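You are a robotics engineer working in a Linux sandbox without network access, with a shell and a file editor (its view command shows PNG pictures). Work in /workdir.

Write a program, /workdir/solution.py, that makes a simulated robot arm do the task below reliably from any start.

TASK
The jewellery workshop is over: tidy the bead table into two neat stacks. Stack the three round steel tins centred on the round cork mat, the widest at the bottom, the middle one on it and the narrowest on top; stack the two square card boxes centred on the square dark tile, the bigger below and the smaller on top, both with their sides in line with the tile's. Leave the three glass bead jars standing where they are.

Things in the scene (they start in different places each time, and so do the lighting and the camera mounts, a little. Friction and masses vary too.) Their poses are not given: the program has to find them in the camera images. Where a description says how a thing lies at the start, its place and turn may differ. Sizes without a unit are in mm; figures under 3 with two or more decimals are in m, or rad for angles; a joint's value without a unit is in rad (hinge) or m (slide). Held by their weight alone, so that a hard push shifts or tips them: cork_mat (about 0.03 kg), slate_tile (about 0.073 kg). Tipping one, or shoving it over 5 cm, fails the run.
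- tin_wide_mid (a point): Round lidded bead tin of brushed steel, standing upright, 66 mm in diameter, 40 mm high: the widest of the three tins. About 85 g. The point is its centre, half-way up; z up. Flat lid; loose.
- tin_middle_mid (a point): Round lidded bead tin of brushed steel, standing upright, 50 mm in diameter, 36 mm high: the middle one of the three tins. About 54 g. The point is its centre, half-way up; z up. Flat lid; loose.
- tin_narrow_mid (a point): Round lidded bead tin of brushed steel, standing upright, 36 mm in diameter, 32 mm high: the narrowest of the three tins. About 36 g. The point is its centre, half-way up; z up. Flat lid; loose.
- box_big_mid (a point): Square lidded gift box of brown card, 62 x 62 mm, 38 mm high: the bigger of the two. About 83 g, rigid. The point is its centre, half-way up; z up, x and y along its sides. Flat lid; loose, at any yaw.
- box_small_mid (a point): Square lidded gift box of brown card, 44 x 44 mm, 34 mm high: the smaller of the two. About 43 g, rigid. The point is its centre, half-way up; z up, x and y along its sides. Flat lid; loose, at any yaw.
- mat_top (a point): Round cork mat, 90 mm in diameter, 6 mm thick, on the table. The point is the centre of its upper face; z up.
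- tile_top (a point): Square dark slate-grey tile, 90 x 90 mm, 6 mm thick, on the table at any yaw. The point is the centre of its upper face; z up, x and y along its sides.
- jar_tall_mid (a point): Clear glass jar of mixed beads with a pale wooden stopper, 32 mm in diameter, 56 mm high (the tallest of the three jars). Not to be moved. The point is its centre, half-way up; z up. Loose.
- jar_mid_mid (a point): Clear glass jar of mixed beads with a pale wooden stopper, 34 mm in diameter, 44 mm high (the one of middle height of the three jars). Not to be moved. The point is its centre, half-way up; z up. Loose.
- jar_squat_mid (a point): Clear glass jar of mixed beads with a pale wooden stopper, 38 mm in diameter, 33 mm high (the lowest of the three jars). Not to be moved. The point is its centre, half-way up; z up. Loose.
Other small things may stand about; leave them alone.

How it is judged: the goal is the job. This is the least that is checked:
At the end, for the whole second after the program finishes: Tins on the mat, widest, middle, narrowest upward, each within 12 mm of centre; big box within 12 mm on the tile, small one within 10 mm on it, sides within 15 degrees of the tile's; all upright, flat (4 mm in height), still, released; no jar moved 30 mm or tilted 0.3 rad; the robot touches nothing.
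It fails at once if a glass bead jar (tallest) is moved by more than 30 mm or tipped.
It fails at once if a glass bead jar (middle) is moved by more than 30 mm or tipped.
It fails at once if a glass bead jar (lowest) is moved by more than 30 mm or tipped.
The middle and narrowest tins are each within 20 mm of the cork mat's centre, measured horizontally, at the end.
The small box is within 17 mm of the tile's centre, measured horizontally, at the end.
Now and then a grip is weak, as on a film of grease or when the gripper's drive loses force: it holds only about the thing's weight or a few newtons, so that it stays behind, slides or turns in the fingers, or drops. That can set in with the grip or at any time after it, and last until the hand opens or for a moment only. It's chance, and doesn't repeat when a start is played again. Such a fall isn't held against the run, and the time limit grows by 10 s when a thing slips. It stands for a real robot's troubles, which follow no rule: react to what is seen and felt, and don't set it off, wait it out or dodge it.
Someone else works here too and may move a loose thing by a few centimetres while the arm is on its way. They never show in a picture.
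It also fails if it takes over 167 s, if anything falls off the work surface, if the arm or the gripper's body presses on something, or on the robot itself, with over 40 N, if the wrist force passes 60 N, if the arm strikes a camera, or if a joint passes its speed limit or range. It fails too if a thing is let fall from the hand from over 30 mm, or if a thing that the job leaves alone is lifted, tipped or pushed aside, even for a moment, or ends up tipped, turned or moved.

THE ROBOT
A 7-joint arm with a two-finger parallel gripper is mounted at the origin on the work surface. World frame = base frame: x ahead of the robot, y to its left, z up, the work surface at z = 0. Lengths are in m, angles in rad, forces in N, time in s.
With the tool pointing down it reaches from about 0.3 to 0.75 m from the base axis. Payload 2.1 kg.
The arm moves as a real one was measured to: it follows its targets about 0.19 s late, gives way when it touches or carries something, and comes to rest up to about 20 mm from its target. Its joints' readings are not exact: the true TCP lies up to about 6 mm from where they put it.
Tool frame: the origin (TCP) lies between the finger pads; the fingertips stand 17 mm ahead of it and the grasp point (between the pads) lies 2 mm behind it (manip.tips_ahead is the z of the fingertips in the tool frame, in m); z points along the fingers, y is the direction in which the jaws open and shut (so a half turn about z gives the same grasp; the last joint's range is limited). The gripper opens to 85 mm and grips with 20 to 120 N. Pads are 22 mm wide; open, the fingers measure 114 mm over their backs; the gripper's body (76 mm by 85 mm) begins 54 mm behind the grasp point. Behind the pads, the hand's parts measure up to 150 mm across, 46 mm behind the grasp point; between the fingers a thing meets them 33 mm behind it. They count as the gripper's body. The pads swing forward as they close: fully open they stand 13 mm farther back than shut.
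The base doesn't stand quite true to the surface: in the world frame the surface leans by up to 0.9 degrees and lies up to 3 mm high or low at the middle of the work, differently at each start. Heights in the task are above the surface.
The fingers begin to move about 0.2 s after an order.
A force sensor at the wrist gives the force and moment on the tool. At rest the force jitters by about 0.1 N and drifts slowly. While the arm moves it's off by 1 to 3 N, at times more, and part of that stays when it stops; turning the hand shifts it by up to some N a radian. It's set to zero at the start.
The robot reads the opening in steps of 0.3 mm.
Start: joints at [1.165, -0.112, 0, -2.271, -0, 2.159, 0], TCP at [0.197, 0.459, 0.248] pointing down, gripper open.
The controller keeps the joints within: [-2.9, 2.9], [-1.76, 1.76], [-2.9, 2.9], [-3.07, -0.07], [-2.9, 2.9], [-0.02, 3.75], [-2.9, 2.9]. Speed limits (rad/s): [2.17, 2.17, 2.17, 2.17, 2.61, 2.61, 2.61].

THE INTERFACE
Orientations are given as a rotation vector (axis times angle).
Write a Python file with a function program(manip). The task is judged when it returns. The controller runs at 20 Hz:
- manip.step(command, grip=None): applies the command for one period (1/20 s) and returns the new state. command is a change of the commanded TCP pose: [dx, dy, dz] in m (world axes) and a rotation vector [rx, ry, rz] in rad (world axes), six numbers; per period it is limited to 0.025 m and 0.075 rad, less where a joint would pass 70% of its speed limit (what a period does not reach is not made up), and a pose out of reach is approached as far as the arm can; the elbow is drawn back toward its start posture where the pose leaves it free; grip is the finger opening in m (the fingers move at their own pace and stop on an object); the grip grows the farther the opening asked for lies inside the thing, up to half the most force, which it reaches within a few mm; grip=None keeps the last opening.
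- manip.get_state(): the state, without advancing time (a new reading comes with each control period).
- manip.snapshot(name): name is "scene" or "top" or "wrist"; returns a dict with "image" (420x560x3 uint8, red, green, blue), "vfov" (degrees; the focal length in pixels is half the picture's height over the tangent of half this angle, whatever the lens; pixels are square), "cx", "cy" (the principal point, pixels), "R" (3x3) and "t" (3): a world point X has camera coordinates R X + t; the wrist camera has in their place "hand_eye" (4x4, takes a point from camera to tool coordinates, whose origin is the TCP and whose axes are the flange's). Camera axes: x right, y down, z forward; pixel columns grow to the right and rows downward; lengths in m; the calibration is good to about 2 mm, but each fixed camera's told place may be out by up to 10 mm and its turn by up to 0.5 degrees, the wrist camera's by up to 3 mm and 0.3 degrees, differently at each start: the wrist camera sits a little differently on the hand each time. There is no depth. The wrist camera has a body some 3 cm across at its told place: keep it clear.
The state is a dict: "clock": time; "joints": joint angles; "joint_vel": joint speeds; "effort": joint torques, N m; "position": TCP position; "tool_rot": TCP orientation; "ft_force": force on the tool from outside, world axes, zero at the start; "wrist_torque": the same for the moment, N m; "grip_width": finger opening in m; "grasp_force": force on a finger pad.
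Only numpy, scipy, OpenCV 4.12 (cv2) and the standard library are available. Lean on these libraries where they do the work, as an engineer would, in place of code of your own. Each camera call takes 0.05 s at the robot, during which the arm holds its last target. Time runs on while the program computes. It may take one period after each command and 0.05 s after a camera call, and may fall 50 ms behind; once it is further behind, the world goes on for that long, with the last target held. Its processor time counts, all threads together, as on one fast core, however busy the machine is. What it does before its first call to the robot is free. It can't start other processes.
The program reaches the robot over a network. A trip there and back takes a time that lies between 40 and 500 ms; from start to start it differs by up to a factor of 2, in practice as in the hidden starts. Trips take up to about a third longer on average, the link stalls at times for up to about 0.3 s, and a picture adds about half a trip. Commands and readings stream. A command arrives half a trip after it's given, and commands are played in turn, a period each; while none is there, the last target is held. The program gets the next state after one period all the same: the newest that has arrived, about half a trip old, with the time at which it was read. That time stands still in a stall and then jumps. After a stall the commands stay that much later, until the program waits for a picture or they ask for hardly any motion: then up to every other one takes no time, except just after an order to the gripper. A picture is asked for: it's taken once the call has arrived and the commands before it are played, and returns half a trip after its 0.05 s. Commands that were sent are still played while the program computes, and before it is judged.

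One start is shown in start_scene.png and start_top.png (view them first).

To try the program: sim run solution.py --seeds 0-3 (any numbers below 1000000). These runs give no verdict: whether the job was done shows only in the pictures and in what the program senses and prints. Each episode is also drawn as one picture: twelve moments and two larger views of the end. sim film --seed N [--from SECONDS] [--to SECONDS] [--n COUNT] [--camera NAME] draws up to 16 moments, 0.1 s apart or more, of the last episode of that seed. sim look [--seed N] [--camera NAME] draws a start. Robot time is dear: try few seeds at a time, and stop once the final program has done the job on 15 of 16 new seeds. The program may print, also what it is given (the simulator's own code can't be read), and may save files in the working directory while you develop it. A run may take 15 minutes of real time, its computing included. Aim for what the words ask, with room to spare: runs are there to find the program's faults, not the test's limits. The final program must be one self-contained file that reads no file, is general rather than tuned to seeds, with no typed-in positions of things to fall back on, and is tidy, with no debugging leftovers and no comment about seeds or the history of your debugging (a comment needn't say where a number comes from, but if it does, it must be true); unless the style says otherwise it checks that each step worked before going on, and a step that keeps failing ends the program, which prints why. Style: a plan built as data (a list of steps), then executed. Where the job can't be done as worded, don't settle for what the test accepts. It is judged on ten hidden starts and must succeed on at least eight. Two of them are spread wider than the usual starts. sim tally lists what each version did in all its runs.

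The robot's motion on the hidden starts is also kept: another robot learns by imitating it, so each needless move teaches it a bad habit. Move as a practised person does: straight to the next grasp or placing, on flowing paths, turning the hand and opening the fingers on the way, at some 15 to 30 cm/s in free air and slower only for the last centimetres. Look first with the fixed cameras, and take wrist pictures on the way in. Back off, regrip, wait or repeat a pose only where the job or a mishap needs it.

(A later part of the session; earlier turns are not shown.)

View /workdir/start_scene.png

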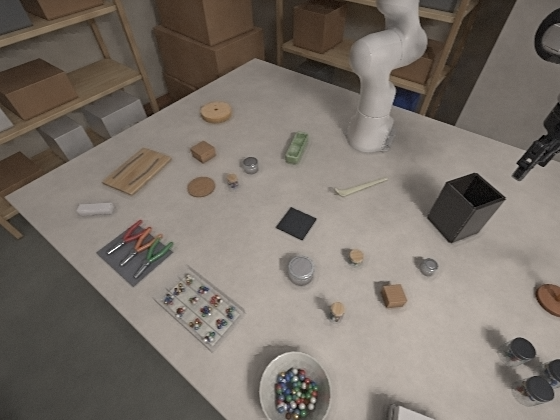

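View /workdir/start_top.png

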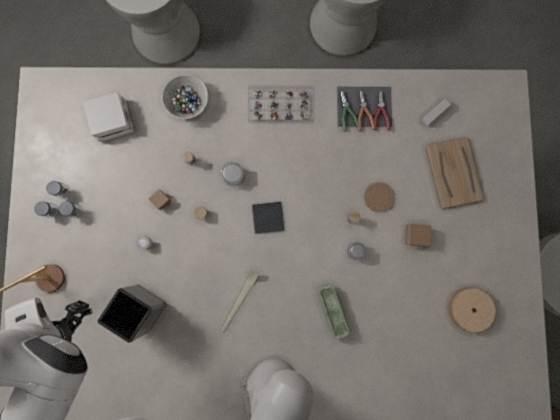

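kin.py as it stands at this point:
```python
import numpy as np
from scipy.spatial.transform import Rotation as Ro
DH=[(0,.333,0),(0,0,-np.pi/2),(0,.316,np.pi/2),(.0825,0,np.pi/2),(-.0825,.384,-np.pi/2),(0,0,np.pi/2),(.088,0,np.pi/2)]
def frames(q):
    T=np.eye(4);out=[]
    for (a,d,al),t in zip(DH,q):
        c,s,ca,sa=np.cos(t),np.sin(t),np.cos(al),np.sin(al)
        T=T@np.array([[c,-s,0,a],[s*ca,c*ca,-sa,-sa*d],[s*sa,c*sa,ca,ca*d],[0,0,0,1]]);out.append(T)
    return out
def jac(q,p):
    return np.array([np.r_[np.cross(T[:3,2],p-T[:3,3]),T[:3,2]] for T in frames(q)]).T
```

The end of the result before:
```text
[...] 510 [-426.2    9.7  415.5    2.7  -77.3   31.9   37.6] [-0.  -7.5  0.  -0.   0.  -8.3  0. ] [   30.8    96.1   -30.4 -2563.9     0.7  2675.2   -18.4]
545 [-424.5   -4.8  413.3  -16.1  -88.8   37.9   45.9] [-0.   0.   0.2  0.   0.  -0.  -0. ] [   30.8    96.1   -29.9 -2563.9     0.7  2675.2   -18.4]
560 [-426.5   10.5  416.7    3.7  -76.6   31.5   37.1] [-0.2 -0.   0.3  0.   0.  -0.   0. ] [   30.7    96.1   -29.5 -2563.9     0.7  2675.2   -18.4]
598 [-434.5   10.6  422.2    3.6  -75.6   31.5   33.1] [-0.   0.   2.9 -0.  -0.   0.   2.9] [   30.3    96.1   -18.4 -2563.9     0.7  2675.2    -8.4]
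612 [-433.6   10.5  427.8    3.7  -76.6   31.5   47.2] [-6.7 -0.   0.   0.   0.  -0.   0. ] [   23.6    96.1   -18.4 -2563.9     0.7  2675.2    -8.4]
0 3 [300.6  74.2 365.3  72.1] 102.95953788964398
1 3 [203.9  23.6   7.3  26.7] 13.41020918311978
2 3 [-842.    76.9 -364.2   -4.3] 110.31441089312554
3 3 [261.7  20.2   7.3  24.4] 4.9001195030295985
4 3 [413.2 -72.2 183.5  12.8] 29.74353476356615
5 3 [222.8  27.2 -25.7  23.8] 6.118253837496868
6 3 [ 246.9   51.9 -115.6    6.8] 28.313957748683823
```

```bash
cd /workdir; cat > a2.py <<'E'
import pickle
from kin import *
from scipy.optimize import least_squares
np.set_printoptions(precision=1,suppress=True,linewidth=200)
log,pics=pickle.load(open('data/exp1.pkl','rb'))
Q=np.array([l[3]['joints'] for l in log]);V=np.array([l[3]['joint_vel'] for l in log])
J=np.array([jac(l[3]['joints'],l[3]['position']) for l in log])
def err(i,lag): return np.r_[log[i-lag][0]-log[i][3]['position'],(Ro.from_rotvec(log[i-lag][1])*Ro.from_rotvec(log[i][3]['tool_rot']).inv()).as_rotvec()]
for i in [77,90,138,150,200,210,260,270,320,330,380,400,430,510,545,560,598,612]: print(i,np.linalg.pinv(J[i])@err(i,0)*1e3,(Q[i]-Q[i-8])*1e3)
I=np.arange(10,455);W=np.r_[1,1,1,.25,.25,.25]
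H=np.zeros_like(Q)
for i in range(1,len(Q)): H[i]=np.clip(H[i-1]+(Q[i]-Q[i-1])/.0005,-1,1)
for lag in (2,3,4):
    Er=np.array([err(i,lag) for i in I])
    f=lambda x:((np.einsum('nij,nj->ni',J[I],V[I]*x[:7]+H[I]*x[7:])-Er)*W).ravel()
    r=least_squares(f,np.r_[[.2]*7,[.01]*7],loss='soft_l1',f_scale=.001);print(lag,r.x*1e3,np.median(abs(r.fun))*1e3,r.cost)
E
python3 a2.py
```

```text
77 [-13.7  13.8   9.1  22.3  21.5   0.5 -36. ] [-29.   37.2  23.2  24.    0.1  12.8  -4.5]
90 [-11.7  13.4   7.   21.1  15.9   0.6 -32.2] [-10.2   0.   10.6   0.2  -0.   -0.   -0. ]
138 [-2.4  0.8  1.6 12.2 15.  -3.  10.8] [-43.7   0.    0.8   1.4   2.1  -0.    9. ]
150 [ 0.2 -0.4 -1.7 11.2  5.2 -2.4 13.9] [-19.6  -0.   19.9   0.7  -0.   -0.    2.1]
200 [ -4.2  15.9   1.8  26.1  17.8 -15.9   8.1] [-66.6  18.   23.4  24.3   3.3  -0.   38. ]
210 [ -0.1  12.3  -2.4  23.3   0.6 -14.8  15.6] [-41.4   0.   41.    1.8  -0.    0.    3.2]
260 [  3.   12.3  -2.9  31.6 -18.8 -38.  -13.2] [ 18.8  22.3   5.2  31.8  -4.  -11.7 -91.9]
270 [  1.   11.8  -1.8  31.2 -13.5 -37.7 -14.7] [ 12.4   0.  -11.9   0.3   0.   -0.   -1.7]
320 [  3.4  12.3  -3.5  25.9 -18.2 -17.8 -12. ] [ 33.3   3.5  -6.6   3.2  -0.6  -0.  -74.4]
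330 [ -1.2  10.5   1.3  24.1  -4.4 -16.8 -17.3] [ 26.3  -0.  -26.7   1.2   0.    0.   -3.1]
380 [ -2.2 -26.3  -2.9 -21.5   5.3  11.5  15.5] [ -0.6 -11.2  -1.  -13.8   0.    4.5  37.9]
400 [  0.  -26.3  -0.7 -21.5   4.8  11.4  15.6] [-6.7  0.   6.5 -0.  -0.   0.   0. ]
430 [-2.6  4.1  3.5  4.2 19.2 10.   4.3] [-4.8 43.5  5.4  0.   1.  38.9 -0. ]
510 [  0.9 -18.6  -0.5  -3.4   4.3 -30.5  14.9] [-0.  -7.5  0.  -0.   0.  -8.3  0. ]
545 [  0.5  -5.7  -0.6  15.2   5.1 -36.2  14.3] [-0.   0.   0.2  0.   0.  -0.  -0. ]
560 [  0.5 -19.3  -0.9  -4.4   4.2 -30.1  15. ] [-0.2 -0.   0.3  0.   0.  -0.   0. ]
598 [  2.2 -19.2  -0.3  -4.3   2.1 -30.1  19.8] [-0.   0.   2.9 -0.  -0.   0.   2.9]
612 [ -2.1 -19.3  -2.5  -4.5   2.9 -30.    5.9] [-6.7 -0.   0.   0.   0.  -0.   0. ]
2 [207.7 335.7 282.1 309.1 417.3 371.4 251.1  -0.   -2.1  -2.8   1.9  10.4   7.5  11.8] 2.042465289972129 0.006702967026091581
3 [173.9 297.2 216.9 272.9 351.9 336.7 207.5   0.2  -2.1  -1.5   2.2  10.1   7.3  12.6] 1.8018604518782184 0.005404637331966689
4 [136.  254.3 152.9 231.3 287.4 295.3 158.4   0.6  -2.1  -0.2   2.5   9.6   7.1  13.1] 1.6140178327381949 0.0045051188673132835
```

```bash
cd /workdir; cat > a2.py <<'E'
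import pickle
from kin import *
from scipy.optimize import least_squares
np.set_printoptions(precision=1,suppress=True,linewidth=200)
log,pics=pickle.load(open('data/exp1.pkl','rb'))
E=np.eye(4);E[2,3]=.2634
q0=np.array([1.165,-.112,0,-2.271,0,2.159,0]); Q=np.array([l[3]['joints'] for l in log]); t=np.array([l[3]['clock'] for l in log])
T0=frames(q0)[-1]@E; dp=T0[:3,3]-log[0][0]; dR=Ro.from_rotvec(log[0][1]).inv()*Ro.from_matrix(T0[:3,:3]);print(dp*1e3)
def ik(k,w):
    q=q0.copy();out=[]
    for p,r,g,s in log:
        for it in range(3):
            T=frames(q)[-1]@E;J=jac(q,T[:3,3]);Ji=np.linalg.pinv(J)
            q=q+Ji@np.r_[p+dp-T[:3,3],(Ro.from_rotvec(r)*dR*Ro.from_matrix(T[:3,:3]).inv()).as_rotvec()]+(k*(np.eye(7)-Ji@J)@((q0-q)*w) if it==0 else 0)
        out.append(q)
    return np.array(out)
rest=[90,150,210,270,330,400,510,600]
res=sorted((np.abs(ik(k,w)[np.array(rest)-7]-Q[rest]).mean(),k,w) for k in (.01,.02,.03,.05,.1) for w in ((0,0,1,0,0,0,0),(0,1,1,1,1,1,0)));print(res[:3])
D=ik(*res[0][1:])
for i in [76,90,136,150,200,210,260,270,320,330,380,400,430,450,510,545,560,598,612]: print(i,(D[i-3]-Q[i])*1e3,(Q[i]-Q[i-8])*1e3)
V=np.array([l[3]['joint_vel'] for l in log])
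for j in range(7):
    i=np.arange(10,455);i=i[abs(V[i,j])>.01]
    for lag in (2,3,):
        A=np.c_[V[i,j],np.sign(V[i,j]),np.ones(len(i)),np.gradient(V[:,j])[i]*20];y=D[i-lag,j]-Q[i,j];x=least_squares(lambda x:A@x-y,np.zeros(4),loss='soft_l1',f_scale=.002).x;print(j,lag,x*1e3,1e3*np.median(abs(A@x-y)))
E
python3 a2.py
```

```text
[0.1 0.2 1.7]
[(np.float64(0.015318597823810207), 0.03, (0, 1, 1, 1, 1, 1, 0)), (np.float64(0.018906775916856394), 0.03, (0, 0, 1, 0, 0, 0, 0)), (np.float64(0.02105346815651058), 0.05, (0, 0, 1, 0, 0, 0, 0))]
76 [-15.1   9.7  10.9  20.6  19.7   1.2 -34.4] [-32.1  43.3  25.2  27.3   0.3  15.4  -5.6]
90 [-25.    8.9  21.2  19.3   8.2   1.5 -26.7] [-10.2   0.   10.6   0.2  -0.   -0.   -0. ]
136 [-8.  -3.9  8.7  9.9 10.1 -1.5 15.7] [-63.3  -0.   -2.9   1.4   4.8  -0.    8. ]
150 [-22.6  -5.8  22.4   8.9  -7.9  -0.8  23.3] [-19.6  -0.   19.9   0.7  -0.   -0.    2.1]
200 [-12.6  10.1  11.   23.8   8.9 -15.3  15.5] [-66.6  18.   23.4  24.3   3.3  -0.   38. ]
210 [-14.    6.4  12.4  21.1  -9.4 -14.1  23.7] [-41.4   0.   41.    1.8  -0.    0.    3.2]
260 [ 23.4   7.5 -24.   29.9  -4.9 -37.2 -23.1] [ 18.8  22.3   5.2  31.8  -4.  -11.7 -91.9]
270 [ 28.2   6.9 -30.   29.5   3.6 -36.9 -26.6] [ 12.4   0.  -11.9   0.3   0.   -0.   -1.7]
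320 [ 12.3   8.5 -13.1  26.2  -7.  -20.  -20.5] [ 33.3   3.5  -6.6   3.2  -0.6  -0.  -74.4]
330 [ 13.9   6.5 -14.7  24.5   9.6 -19.2 -27.6] [ 26.3  -0.  -26.7   1.2   0.    0.   -3.1]
380 [-25.4 -32.   20.4 -23.4   3.2  11.   17.4] [ -0.6 -11.2  -1.  -13.8   0.    4.5  37.9]
400 [-30.5 -32.1  30.1 -23.4   2.6  10.9  17.7] [-6.7  0.   6.5 -0.  -0.   0.   0. ]
430 [-25.9  -1.8  25.8   1.5  10.   10.3  11.4] [-4.8 43.5  5.4  0.   1.  38.9 -0. ]
450 [-25.1  25.   25.2   7.4  11.3  28.1  10.5] [-3.5 33.8  3.7  0.   0.  33.2  0. ]
510 [-21.  -24.9  21.2  -6.6   0.7 -30.3  17.9] [-0.  -7.5  0.  -0.   0.  -8.3  0. ]
545 [-24.9 -11.   24.5  13.1   0.3 -36.   18.2] [-0.   0.   0.2  0.   0.  -0.  -0. ]
560 [-25.8 -24.9  25.1  -6.6  -0.1 -30.3  18.4] [-0.2 -0.   0.3  0.   0.  -0.   0. ]
598 [-18.4 -24.8  20.3  -6.5  -1.1 -30.3  22.4] [-0.   0.   2.9 -0.  -0.   0.   2.9]
612 [-19.4 -24.9  14.7  -6.6  -0.1 -30.3   8.4] [-6.7 -0.   0.   0.   0.  -0.   0. ]
0 2 [145.5  17.4  -4.3  22.2] 4.598665830201153
0 3 [99.7 17.  -4.  17.4] 4.82893077334858
1 2 [269.8  23.3 -13.9  37.6] 3.3304534564052197
1 3 [237.8  22.  -14.   27.1] 2.717369590863352
2 2 [136.8  15.6   0.9  22.1] 6.623324186835145
2 3 [91.8 15.5  0.8 13.9] 7.0231955623380715
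3 2 [288.5  23.7   1.5  34.8] 4.067305055024728
3 3 [249.3  23.1   1.   24.5] 3.3340778890809037
4 2 [54.2 23.3 -0.4 14.4] 3.371134726510327
4 3 [ 1.7 23.6 -0.5  8.1] 3.502575784166004
5 2 [237.   24.8 -13.7  28.2] 3.7692459364441246
5 3 [207.1  24.5 -13.9  20.5] 3.7231854358991887
6 2 [251.   28.4  -5.8  25.7] 6.299134489262774
6 3 [205.7  27.7  -6.1  15.3] 5.913536216134756
```

```bash
cd /workdir; cat > a3.py <<'E'
import pickle,numpy as np,cv2
log,pics=pickle.load(open('data/exp1.pkl','rb'))
def crop(im,x,y,r=70): return cv2.resize(im[y-r:y+r,x-r:x+r,::-1],(480,480),interpolation=cv2.INTER_CUBIC)
P=[p[0]['image'] for p in pics]
W=[pickle.load(open('data/st%d.pkl'%i,'rb'))['wrist']['image'] for i in range(14)]
ims=[crop(P[1],198,228,45),crop(P[1],312,244,55),crop(P[3],263,246),crop(P[9],237,225),crop(P[7],193,195,75),crop(P[7],363,255),crop(P[5],277,232,80),crop(P[5],397,60,55),crop(W[2],135,305,50),crop(W[2],385,305,50),crop(W[6],135,305,50),crop(W[6],385,305,50)]
cv2.imwrite('v0.png',np.vstack([np.hstack(ims[i:i+4]) for i in (0,4,8)]))
E
python3 a3.py
```

View /workdir/v0.png

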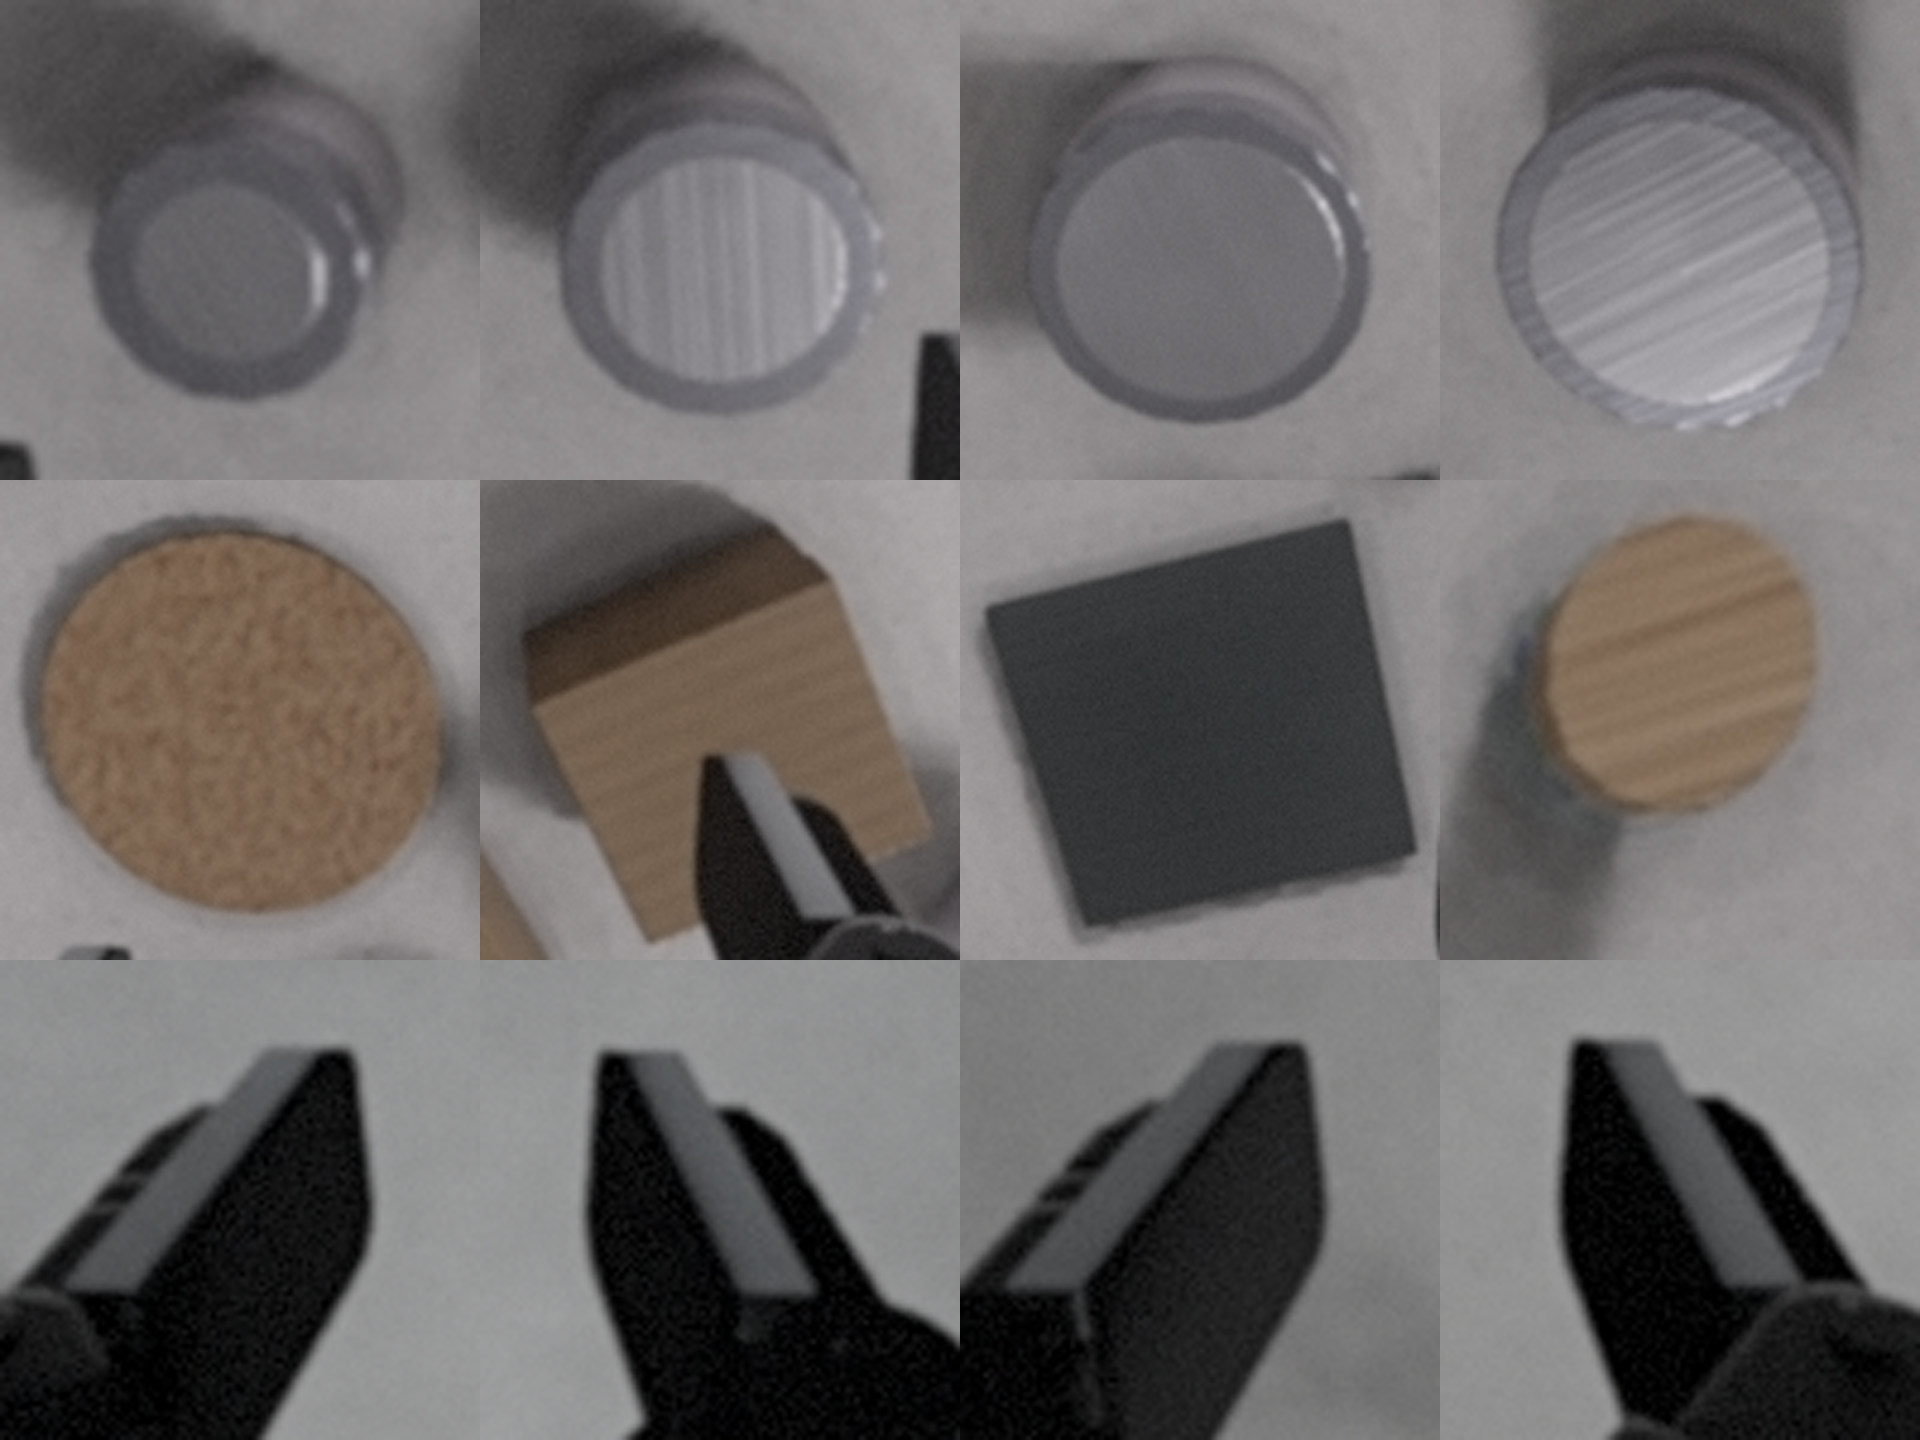

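```bash
cd /workdir; mkdir -p src; cat > src/a_head.py <<'E'
"""Stack the steel tins on the cork mat and the card boxes on the slate tile.

The fixed cameras give a rough map of the table. From it a plan (a list of pick
and place steps) is built and then executed. Each step refines the map with a
wrist picture on the way in and checks its own result.

Poses are [x, y, z, yaw]: for a thing, the centre of its underside; for the
hand, the TCP with the fingers pointing down. Units are m, rad, N and s.
"""
from collections import deque
from dataclasses import dataclass
from itertools import combinations, permutations

import cv2
import numpy as np
from scipy.interpolate import BPoly, interp1d
from scipy.ndimage import gaussian_filter1d
from scipy.optimize import least_squares
from scipy.spatial.transform import Rotation


# ------------------------------------------------------------------ the things

@dataclass(frozen=True)
class Thing:
    name: str
    width: float
    height: float
    square: bool
    colour: str


MAT = Thing("cork mat", 0.090, 0.006, False, "brown")
TILE = Thing("slate tile", 0.090, 0.006, True, "dark")
TINS = (Thing("wide tin", 0.066, 0.040, False, "steel"),
        Thing("middle tin", 0.050, 0.036, False, "steel"),
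        Thing("narrow tin", 0.036, 0.032, False, "steel"))
BOXES = (Thing("big box", 0.062, 0.038, True, "brown"),
         Thing("small box", 0.044, 0.034, True, "brown"))
JARS = (Thing("tall jar", 0.032, 0.056, False, "brown"),
        Thing("middle jar", 0.034, 0.044, False, "brown"),
        Thing("squat jar", 0.038, 0.033, False, "brown"))
STACKS = ((MAT, *TINS), (TILE, *BOXES))

LID_RING = 0.0055       # width of the ring round the edge of a tin's lid
STOPPER = 0.008         # only this much of a jar's top is opaque
REACH = (0.28, 0.78)    # things are looked for this far from the base axis
UP = np.array([0.0, 0.0, 1.0, 0.0])


class StepFailed(Exception):
    """A step did not have its intended result."""


def wrap(angle, period=2 * np.pi):
    return (angle + period / 2) % period - period / 2


def turned(xy, yaw):
    """Plane vectors turned by yaw."""
    c, s = np.cos(yaw), np.sin(yaw)
    x, y = xy[..., 0], xy[..., 1]
    return np.stack([c * x - s * y, s * x + c * y], axis=-1)


def distance(a, b):
    """Horizontal distance."""
    return np.hypot(a[..., 0] - b[..., 0], a[..., 1] - b[..., 1])


def within_reach(points):
    radius = np.hypot(points[..., 0], points[..., 1])
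    return (radius > REACH[0]) & (radius < REACH[1])


def level_grid(centre, half_x, half_y, pitch):
    """A horizontal grid of points round centre."""
    x, y = np.meshgrid(np.arange(-half_x, half_x + 1e-9, pitch),
                       np.arange(-half_y, half_y + 1e-9, pitch), indexing="ij")
    return np.stack([x, y, 0 * x], axis=-1) + centre[:3]


def perimeter(thing, count):
    """Points round a thing's footprint and their outward normals, in its own frame."""
    if not thing.square:
        normals = turned(np.array([1.0, 0.0]), np.arange(count) * 2 * np.pi / count)
        return normals * thing.width / 2, normals
    sides = np.repeat(np.arange(4) * np.pi / 2, count // 4)
    along = np.tile(np.linspace(-0.88, 0.88, count // 4), 4)
    points = turned(np.column_stack([np.ones(count), along]), sides) * thing.width / 2
    return points, turned(np.array([1.0, 0.0]), sides)


def footprint(thing, pose, grow=0.0):
    """World points round a thing's top edge, corners included."""
    ring = turned(np.array([1.0, 0.0]), np.arange(32) * np.pi / 16)
    if thing.square:
        ring /= np.abs(ring).max(axis=1, keepdims=True)
    xy = pose[:2] + turned(ring * (thing.width / 2 + grow), pose[3])
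    return np.column_stack([xy, np.full(len(xy), pose[2] + thing.height)])


E
cat > src/b_vision.py <<'E'
# ---------------------------------------------------------------------- vision

class View:
    """One calibrated picture, with the colour channels that the detectors use."""

    def __init__(self, shot, rotation, eye, close_up):
        self.rotation, self.eye, self.close_up = rotation, eye, close_up
        image = shot["image"]
        self.focal = image.shape[0] / 2 / np.tan(np.radians(shot["vfov"]) / 2)
        self.principal = np.float32([shot["cx"], shot["cy"]])
        self.visible = np.ones(image.shape[:2], np.float32)

        # Colours are taken relative to the table, which fills most of the middle.
        table = np.median(image[60:260:4, 80:480:4].reshape(-1, 3), axis=0)
        if not close_up:
            table = np.median(image[130:330:4, 130:430:4].reshape(-1, 3), axis=0)
        smooth = cv2.GaussianBlur(image.astype(np.float32), (0, 0), 0.9 if close_up else 0.6)
        red, green, blue = (c / float(level) for c, level in zip(cv2.split(smooth), table))
        self.grey = (red + green + blue) / 3
        self.warmth = red - blue
        coarse = cv2.medianBlur(cv2.convertScaleAbs(self.grey[::4, ::4], alpha=128),
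                                91 if close_up else 35)
        self.shade = self.grey * 128 / (cv2.resize(coarse, image.shape[1::-1]) + np.float32(1))
        self.red_blue = self.warmth / (self.grey + 0.1)
        self.red_green = (red - green) / (self.grey + 0.1)
        self.masks = {
            "brown": np.clip(np.minimum(self.red_blue / 0.3, self.red_green / 0.12), 0, 1),
            "dark": np.clip((0.78 - self.shade) / 0.25, 0, 1) * (self.red_blue < 0.2),
        }

    @classmethod
    def fixed(cls, shot):
        return cls(shot, shot["R"], -shot["R"].T @ shot["t"], close_up=False)

    def project(self, points):
        local = (points - self.eye).astype(np.float32) @ self.rotation.T.astype(np.float32)
        return local[..., :2] * (float(self.focal) / np.maximum(local[..., 2:], 1e-3)) + self.principal

    def sample(self, points, *channels):
        """The channels' values at a two-dimensional array of world points."""
        pixels = self.project(points)
        return [cv2.remap(channel, pixels, None, cv2.INTER_LINEAR) for channel in channels]

    def hide(self, points):
        """Leave the picture of a convex body out of later searches."""
        pixels = np.clip(self.project(points), -5000, 5000).round().astype(np.int32)
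        cv2.fillConvexPoly(self.visible, cv2.convexHull(pixels), 0.0)

    def hide_thing(self, thing, pose, grow=0.002):
        top = footprint(thing, pose, grow)
        self.hide(np.vstack([top, top - thing.height * UP[:3]]))


def outline(view, thing, poses, count):
    """Points on the edges by which a thing is seen, and their normals, for each pose."""
    points, normals = perimeter(thing, count)
    if thing.colour == "steel":
        points = np.vstack([points, points - LID_RING * normals])
        normals = np.vstack([normals, normals])
    xy = poses[:, None, :2] + turned(points, poses[:, 3:])
    normals = turned(normals, poses[:, 3:])
    wall = 0.0 if thing.colour == "steel" else STOPPER if thing in JARS else thing.height
    facing = np.einsum("...i,...i", view.eye[:2] - xy, normals) > 0
    z = poses[:, 2:3] + thing.height - wall * facing
    return np.dstack([xy, z]), np.dstack([normals, 0 * z])


def silhouette_scores(view, thing, poses, band):
    """How well each pose has the thing's colour just inside its outline and not outside."""
    points, normals = outline(view, thing, poses, 24)
    mask = view.masks[thing.colour]
    inside, seen_in = view.sample(points - band * normals, mask, view.visible)
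    outside, seen_out = view.sample(points + band * normals, mask, view.visible)
    seen = seen_in * seen_out
    return ((inside - outside) * seen).sum(axis=1) / (0.75 * seen.sum(axis=1) + 6)


def find_silhouette(view, thing, centre, half_x, half_y):
    """Best pose and score of a brown or dark thing in a level window round centre."""
    pitch = 0.006 if thing.width > 0.05 else 0.004
    grid = level_grid(centre, half_x + 0.02, half_y + 0.02, pitch)
    mask, seen = view.sample(grid + thing.height * UP[:3], view.masks[thing.colour], view.visible)
    coloured = np.uint8(mask * seen > 0.5)
    span = np.ones((int(thing.width / pitch) | 1,) * 2, np.uint8)
    core = np.ones((int(0.4 * thing.width / pitch) | 1,) * 2, np.uint8)
    possible = cv2.erode(coloured | np.uint8(seen < 1), core) & cv2.dilate(coloured, span)
    offsets = np.abs(grid - centre[:3])
    spots = grid[(possible > 0) & within_reach(grid)
                 & (offsets[..., 0] <= half_x) & (offsets[..., 1] <= half_y)]
    if not len(spots):
        return centre, 0.0
    best = []
    for yaw in np.arange(6 if thing.square else 1) * np.pi / 12:
        poses = np.column_stack([spots, np.full(len(spots), yaw)])
        scores = silhouette_scores(view, thing, poses, 0.005)
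        best.append((scores.max(), poses[scores.argmax()]))
    pose = max(best, key=lambda entry: entry[0])[1]
    spots = level_grid(pose, 0.0045, 0.0045, 0.0015).reshape(-1, 3)
    yaws = pose[3] + (np.linspace(-0.18, 0.18, 7) if thing.square else np.zeros(1))
    poses = np.column_stack([np.tile(spots, (len(yaws), 1)), np.repeat(yaws, len(spots))])
    pose = poses[silhouette_scores(view, thing, poses, 0.002).argmax()]
    return pose, silhouette_scores(view, thing, pose[None], 0.005)[0]


def lid_scores(view, tin, grid):
    """How well the edges round each grid point follow the two circles of a tin's lid."""
    pitch = grid[1, 0, 0] - grid[0, 0, 0]
    grey, tint, seen = view.sample(grid + tin.height * UP[:3],
                                   view.grey, view.red_blue, view.visible)
    seen = cv2.erode(seen, np.ones((3, 3), np.uint8))
    faint, blur = (20.0, 0.0009) if view.close_up else (12.0, 0.002)
    brightness = np.log(grey + 0.1)
    dx = cv2.Sobel(brightness, cv2.CV_32F, 0, 1, scale=1 / (8 * pitch))
    dy = cv2.Sobel(brightness, cv2.CV_32F, 1, 0, scale=1 / (8 * pitch))
    weight = seen / (dx * dx + dy * dy + faint ** 2)

    half = round((tin.width / 2 + 2 * blur) / pitch) * pitch
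    offsets = level_grid(np.zeros(3), half, half, pitch)
    radius = np.hypot(offsets[..., 0], offsets[..., 1])
    angle = 2 * np.arctan2(offsets[..., 1], offsets[..., 0])
    rings = sum(np.exp(-0.5 * ((radius - tin.width / 2 + inset) / blur) ** 2)
                for inset in (0.0, LID_RING))
    rings /= rings.sum()
    roundness = (cv2.filter2D((dx * dx - dy * dy) * weight, -1, rings * np.cos(angle))
                 + cv2.filter2D(2 * dx * dy * weight, -1, rings * np.sin(angle)))
    not_steel = seen * ((np.abs(tint) > 0.2) | (grey < 0.4))
    lid = (int(0.7 * tin.width / pitch) | 1,) * 2
    return roundness / (0.75 * cv2.filter2D(seen, -1, rings) + 0.25) - cv2.blur(not_steel, lid)


def find_lid(views, tin, centre, half_x, half_y):
    """Best pose and score of a tin in a level window round centre."""
    margin = tin.width / 2 + 0.004
    pitch = 0.001 if views[0].close_up else 0.0025
    grid = level_grid(centre, half_x + margin, half_y + margin, pitch)
    scores = np.mean([lid_scores(view, tin, grid) for view in views], axis=0)
    inner = (slice(int(margin / pitch), -int(margin / pitch)),) * 2
    grid, scores = grid[inner], scores[inner]
    scores[~within_reach(grid)] = -1
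    return np.append(grid.reshape(-1, 3)[scores.argmax()], 0.0), scores.max()


def find(view, thing, centre, window):
    """Rough pose of a thing within window of centre, or None."""
    if thing.colour == "steel":
        pose, score = find_lid([view], thing, centre, window, window)
        return pose if score > 0.2 else None
    pose, score = find_silhouette(view, thing, centre, window, window)
    return pose if score > 0.5 else None


def fit_edges(view, thing, pose, height_doubt):
    """Refine a pose on the edges in a close-up; also gives the share of edges that fit.

    The height follows from the apparent size, weighed against height_doubt.
    """
    pose, expected_z = pose.copy(), pose[2]
    step = 0.00025
    for search in (0.003, 0.002, 0.0012):
        points, normals = (array[0] for array in outline(view, thing, pose[None], 72))
        offsets = np.arange(-search - 2 * step, search + 2.5 * step, step)
        grey, warmth, seen = view.sample(points[:, None] + offsets[:, None] * normals[:, None],
                                         view.grey, view.warmth, view.visible)
        grey, warmth = (gaussian_filter1d(c, 1.5, axis=1, order=1, mode="nearest") / step
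                        for c in (grey, warmth))
        edges = {"brown": -warmth, "dark": grey, "steel": np.hypot(grey, 2 * warmth)}[thing.colour]
        usable = seen.min(axis=1) > 0.99
        if usable.sum() < 12:
            return pose, 0.0
        points, normals, edges = points[usable], normals[usable], edges[usable]
        found = offsets[edges.argmax(axis=1)]
        weight = np.clip(edges.max(axis=1) / 40, 0, 1)
        rays = points - view.eye
        slopes = np.column_stack([normals[:, :2],
                                  -np.sum(normals * rays, axis=1) / rays[:, 2],
                                  np.cross(points - pose[:3], normals)[:, 2]])
        rows = np.vstack([slopes * weight[:, None], [[0, 0, 0.001 / height_doubt, 0]],
                          np.diag([0.02, 0.02, 0, 0.002])])
        wanted = np.r_[found * weight, (expected_z - pose[2]) * 0.001 / height_doubt, np.zeros(4)]
        change = least_squares(lambda x: rows @ x - wanted * 1e3, np.zeros(4), lambda x: rows.copy(),
                               loss="cauchy", f_scale=search * 250, x_scale="jac", ftol=1e-3).x / 1e3
        pose += change
    return pose, np.mean((np.abs(slopes @ change - found) < 0.0006) & (weight > 0.4))


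def survey(top, scene):
    """Rough poses of all things, from the two fixed cameras."""
    middle, half_x, half_y = np.array([0.5, 0.0, 0.0, 0.0]), 0.28, 0.6
    poses, shifts = {}, []
    for thing in (TILE, MAT, *BOXES):
        poses[thing], score = find_silhouette(top, thing, middle, half_x, half_y)
        LOG(thing.name, score)
        if score < 0.5:
            raise StepFailed(f"the {thing.name} is not to be seen")
        top.hide_thing(thing, poses[thing], 0.004)
        other = find(scene, thing, poses[thing], 0.035)
        if other is not None:
            scene.hide_thing(thing, other, 0.003)
            shifts.append(poses[thing][:3] - other[:3])
    if shifts:
        scene.eye = scene.eye + np.median(shifts, axis=0)
    LOG(np.round(np.array(shifts)[:, :2] * 1e3).tolist())

    # The jars' stoppers look alike; the second view tells their heights apart.
    stoppers = []
    for _ in JARS:
        pose, score = find_silhouette(top, JARS[1], middle, half_x, half_y)
        LOG("jar", score)
        if score > 0.4:
            stoppers.append(pose)
            top.hide_thing(JARS[1], pose, 0.004)

    def as_jar(jar, pose):
        sight = pose[:3] + JARS[1].height * UP[:3] - top.eye
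        return pose + np.r_[sight[:2] / sight[2] * (jar.height - JARS[1].height), 0, 0]

    jars = max(permutations(JARS), key=lambda order: sum(
        silhouette_scores(scene, jar, as_jar(jar, pose)[None], 0.007)[0]
        for jar, pose in zip(order, stoppers)))
    for jar, pose in zip(jars, stoppers):
        poses[jar] = as_jar(jar, pose)
        scene.hide_thing(jar, poses[jar])

    for tin in TINS:
        poses[tin], score = find_lid([top, scene], tin, middle, half_x, half_y)
        LOG(tin.name, score)
        if score < 0.15:
            raise StepFailed(f"the {tin.name} is not to be seen")
        for view in (top, scene):
            view.hide_thing(tin, poses[tin], 0.004)
    return poses


def find_clutter(top, scene):
    """Top points of whatever else stands on the table, carved from both views."""
    grid = level_grid(np.array([0.45, 0.0, 0.0]), 0.4, 0.65, 0.01)
    masks = []
    for view, darkness in ((top, 0.8), (scene, 0.5)):
        tinted = np.hypot(view.red_blue, view.red_green) > 0.14
        mask = np.float32(tinted | (view.shade < darkness)) * view.visible
        masks.append(cv2.morphologyEx(mask, cv2.MORPH_CLOSE, np.ones((7, 7), np.uint8)))
    standing = np.hypot(grid[..., 0], grid[..., 1]) > 0.2
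    heights = np.zeros(standing.shape)
    for z in np.arange(0.005, 0.22, 0.01):
        for view, mask in zip((top, scene), masks):
            standing &= view.sample(grid + z * UP[:3], mask)[0] > 0.5
        heights[standing] = z + 0.005
    grid[..., 2] = cv2.dilate(heights, np.ones((3, 3), np.uint8))
    return grid[grid[..., 2] > 0.01]


E
cat > tv.py <<'E'
import pickle,time,glob,sys
def LOG(*a): print(*[('%.2f'%x if isinstance(x,(float,__import__('numpy').floating)) else x) for x in a],end=' | ')
exec(open('src/a_head.py').read()+open('src/b_vision.py').read())
cv2.setNumThreads(1)
ims=[]
for i in eval(sys.argv[1]):
    d=pickle.load(open('data/st%d.pkl'%i,'rb')); t0=time.process_time(); print(i,end=' ')
    top,sc=View.fixed(d['top']),View.fixed(d['scene'])
    P=survey(top,sc);cl=find_clutter(top,sc);print('t %.2f'%(time.process_time()-t0),'next',['%.2f'%find_lid([top,sc],t,np.array([.5,0,0,0]),.28,.6)[1] for t in TINS],['%.2f'%find_silhouette(top,t,np.array([.5,0,0,0]),.28,.6)[1] for t in (TILE,MAT,*BOXES,JARS[1])],'maxh %.2f'%cl[:,2].max())
    im=cv2.resize(d['top']['image'][...,::-1],None,fx=2,fy=2,interpolation=cv2.INTER_CUBIC)
    for p in cl: cv2.circle(im,tuple(int(x) for x in top.project(p*[1,1,0])*2+.5),1,(255-int(p[2]*1000),0,int(p[2]*1100)),-1)
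    for t,p in P.items():
        uv=top.project(footprint(t,p))*2+.5;cv2.polylines(im,[uv.round().astype('i4')],True,(0,255,0));cv2.putText(im,t.name[:3],tuple(int(x) for x in uv.min(0)),0,.4,(0,0,255))
    ims.append(im[180:680,220:900])
while len(ims)%3: ims.append(ims[0]*0)
cv2.imwrite('v0.png',np.vstack([np.hstack(ims[i:i+3]) for i in range(0,len(ims),3)]))
E
OPENBLAS_NUM_THREADS=1 python3 tv.py "range(14)"
```

View /workdir/v0.png

```text
0 slate tile 1.00 | cork mat 0.62 | big box 0.56 | small box 0.60 | [[18.0, 6.0], [21.0, 4.0], [26.0, 5.0]] | jar 0.50 | jar 0.48 | jar 0.43 | wide tin 0.55 | middle tin 0.60 | narrow tin 0.51 | t 0.24 next ['0.22', '0.29', '0.34'] ['0.35', '0.23', '0.25', '0.25', '0.28'] maxh 0.22
1 slate tile 0.99 | cork mat 0.71 | big box 0.68 | small box 0.62 | [[-15.0, 9.0], [-17.0, 9.0], [-14.0, 15.0], [-13.0, 12.0]] | jar 0.58 | jar 0.50 | jar 0.49 | wide tin 0.50 | middle tin 0.51 | narrow tin 0.40 | t 0.24 next ['0.31', '0.33', '0.32'] ['0.23', '0.25', '0.26', '0.25', '0.27'] maxh 0.22
2 slate tile 1.00 | cork mat 0.74 | big box 0.63 | small box 0.60 | [[10.0, -5.0], [6.0, -15.0], [16.0, -5.0], [12.0, -9.0]] | jar 0.68 | jar 0.56 | jar 0.50 | wide tin 0.56 | middle tin 0.35 | narrow tin 0.33 | t 0.22 next ['0.26', '0.23', '0.29'] ['0.20', '0.26', '0.25', '0.25', '0.31'] maxh 0.16
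3 slate tile 1.00 | cork mat 0.60 | big box 0.51 | small box 0.50 | [[-5.0, -12.0], [-3.0, -8.0], [-5.0, -8.0], [0.0, -9.0]] | jar 0.46 | jar 0.42 | jar 0.41 | wide tin 0.52 | middle tin 0.55 | narrow tin 0.46 | t 0.22 next ['0.24', '0.28', '0.38'] ['0.24', '0.23', '0.23', '0.20', '0.27'] maxh 0.22
4 slate tile 1.00 | cork mat 0.65 | big box 0.51 | small box 0.52 | [[1.0, 12.0], [-2.0, 6.0], [1.0, 4.0], [-1.0, 3.0]] | jar 0.55 | jar 0.46 | jar 0.44 | wide tin 0.56 | middle tin 0.48 | narrow tin 0.37 | t 0.23 next ['0.24', '0.33', '0.30'] ['0.22', '0.21', '0.24', '0.25', '0.28'] maxh 0.22
5 slate tile 1.00 | cork mat 0.69 | big box 0.58 | small box 0.58 | [[-11.0, 3.0], [-6.0, 4.0], [-11.0, 4.0], [0.0, 6.0]] | jar 0.46 | jar 0.44 | jar 0.45 | wide tin 0.49 | middle tin 0.47 | narrow tin 0.56 | t 0.22 next ['0.42', '0.43', '0.43'] ['0.25', '0.25', '0.24', '0.22', '0.29'] maxh 0.16
6 slate tile 0.99 | cork mat 0.57 | big box 0.49 | 
Traceback (most recent call last):
  File "/workdir/tv.py", line 9, in <module>
    P=survey(top,sc);cl=find_clutter(top,sc);print('t %.2f'%(time.process_time()-t0),'next',['%.2f'%find_lid([top,sc],t,np.array([.5,0,0,0]),.28,.6)[1] for t in TINS],['%.2f'%find_silhouette(top,t,np.array([.5,0,0,0]),.28,.6)[1] for t in (TILE,MAT,*BOXES,JARS[1])],'maxh %.2f'%cl[:,2].max())
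  File "<string>", line 296, in survey
StepFailed: the big box is not to be seen
```

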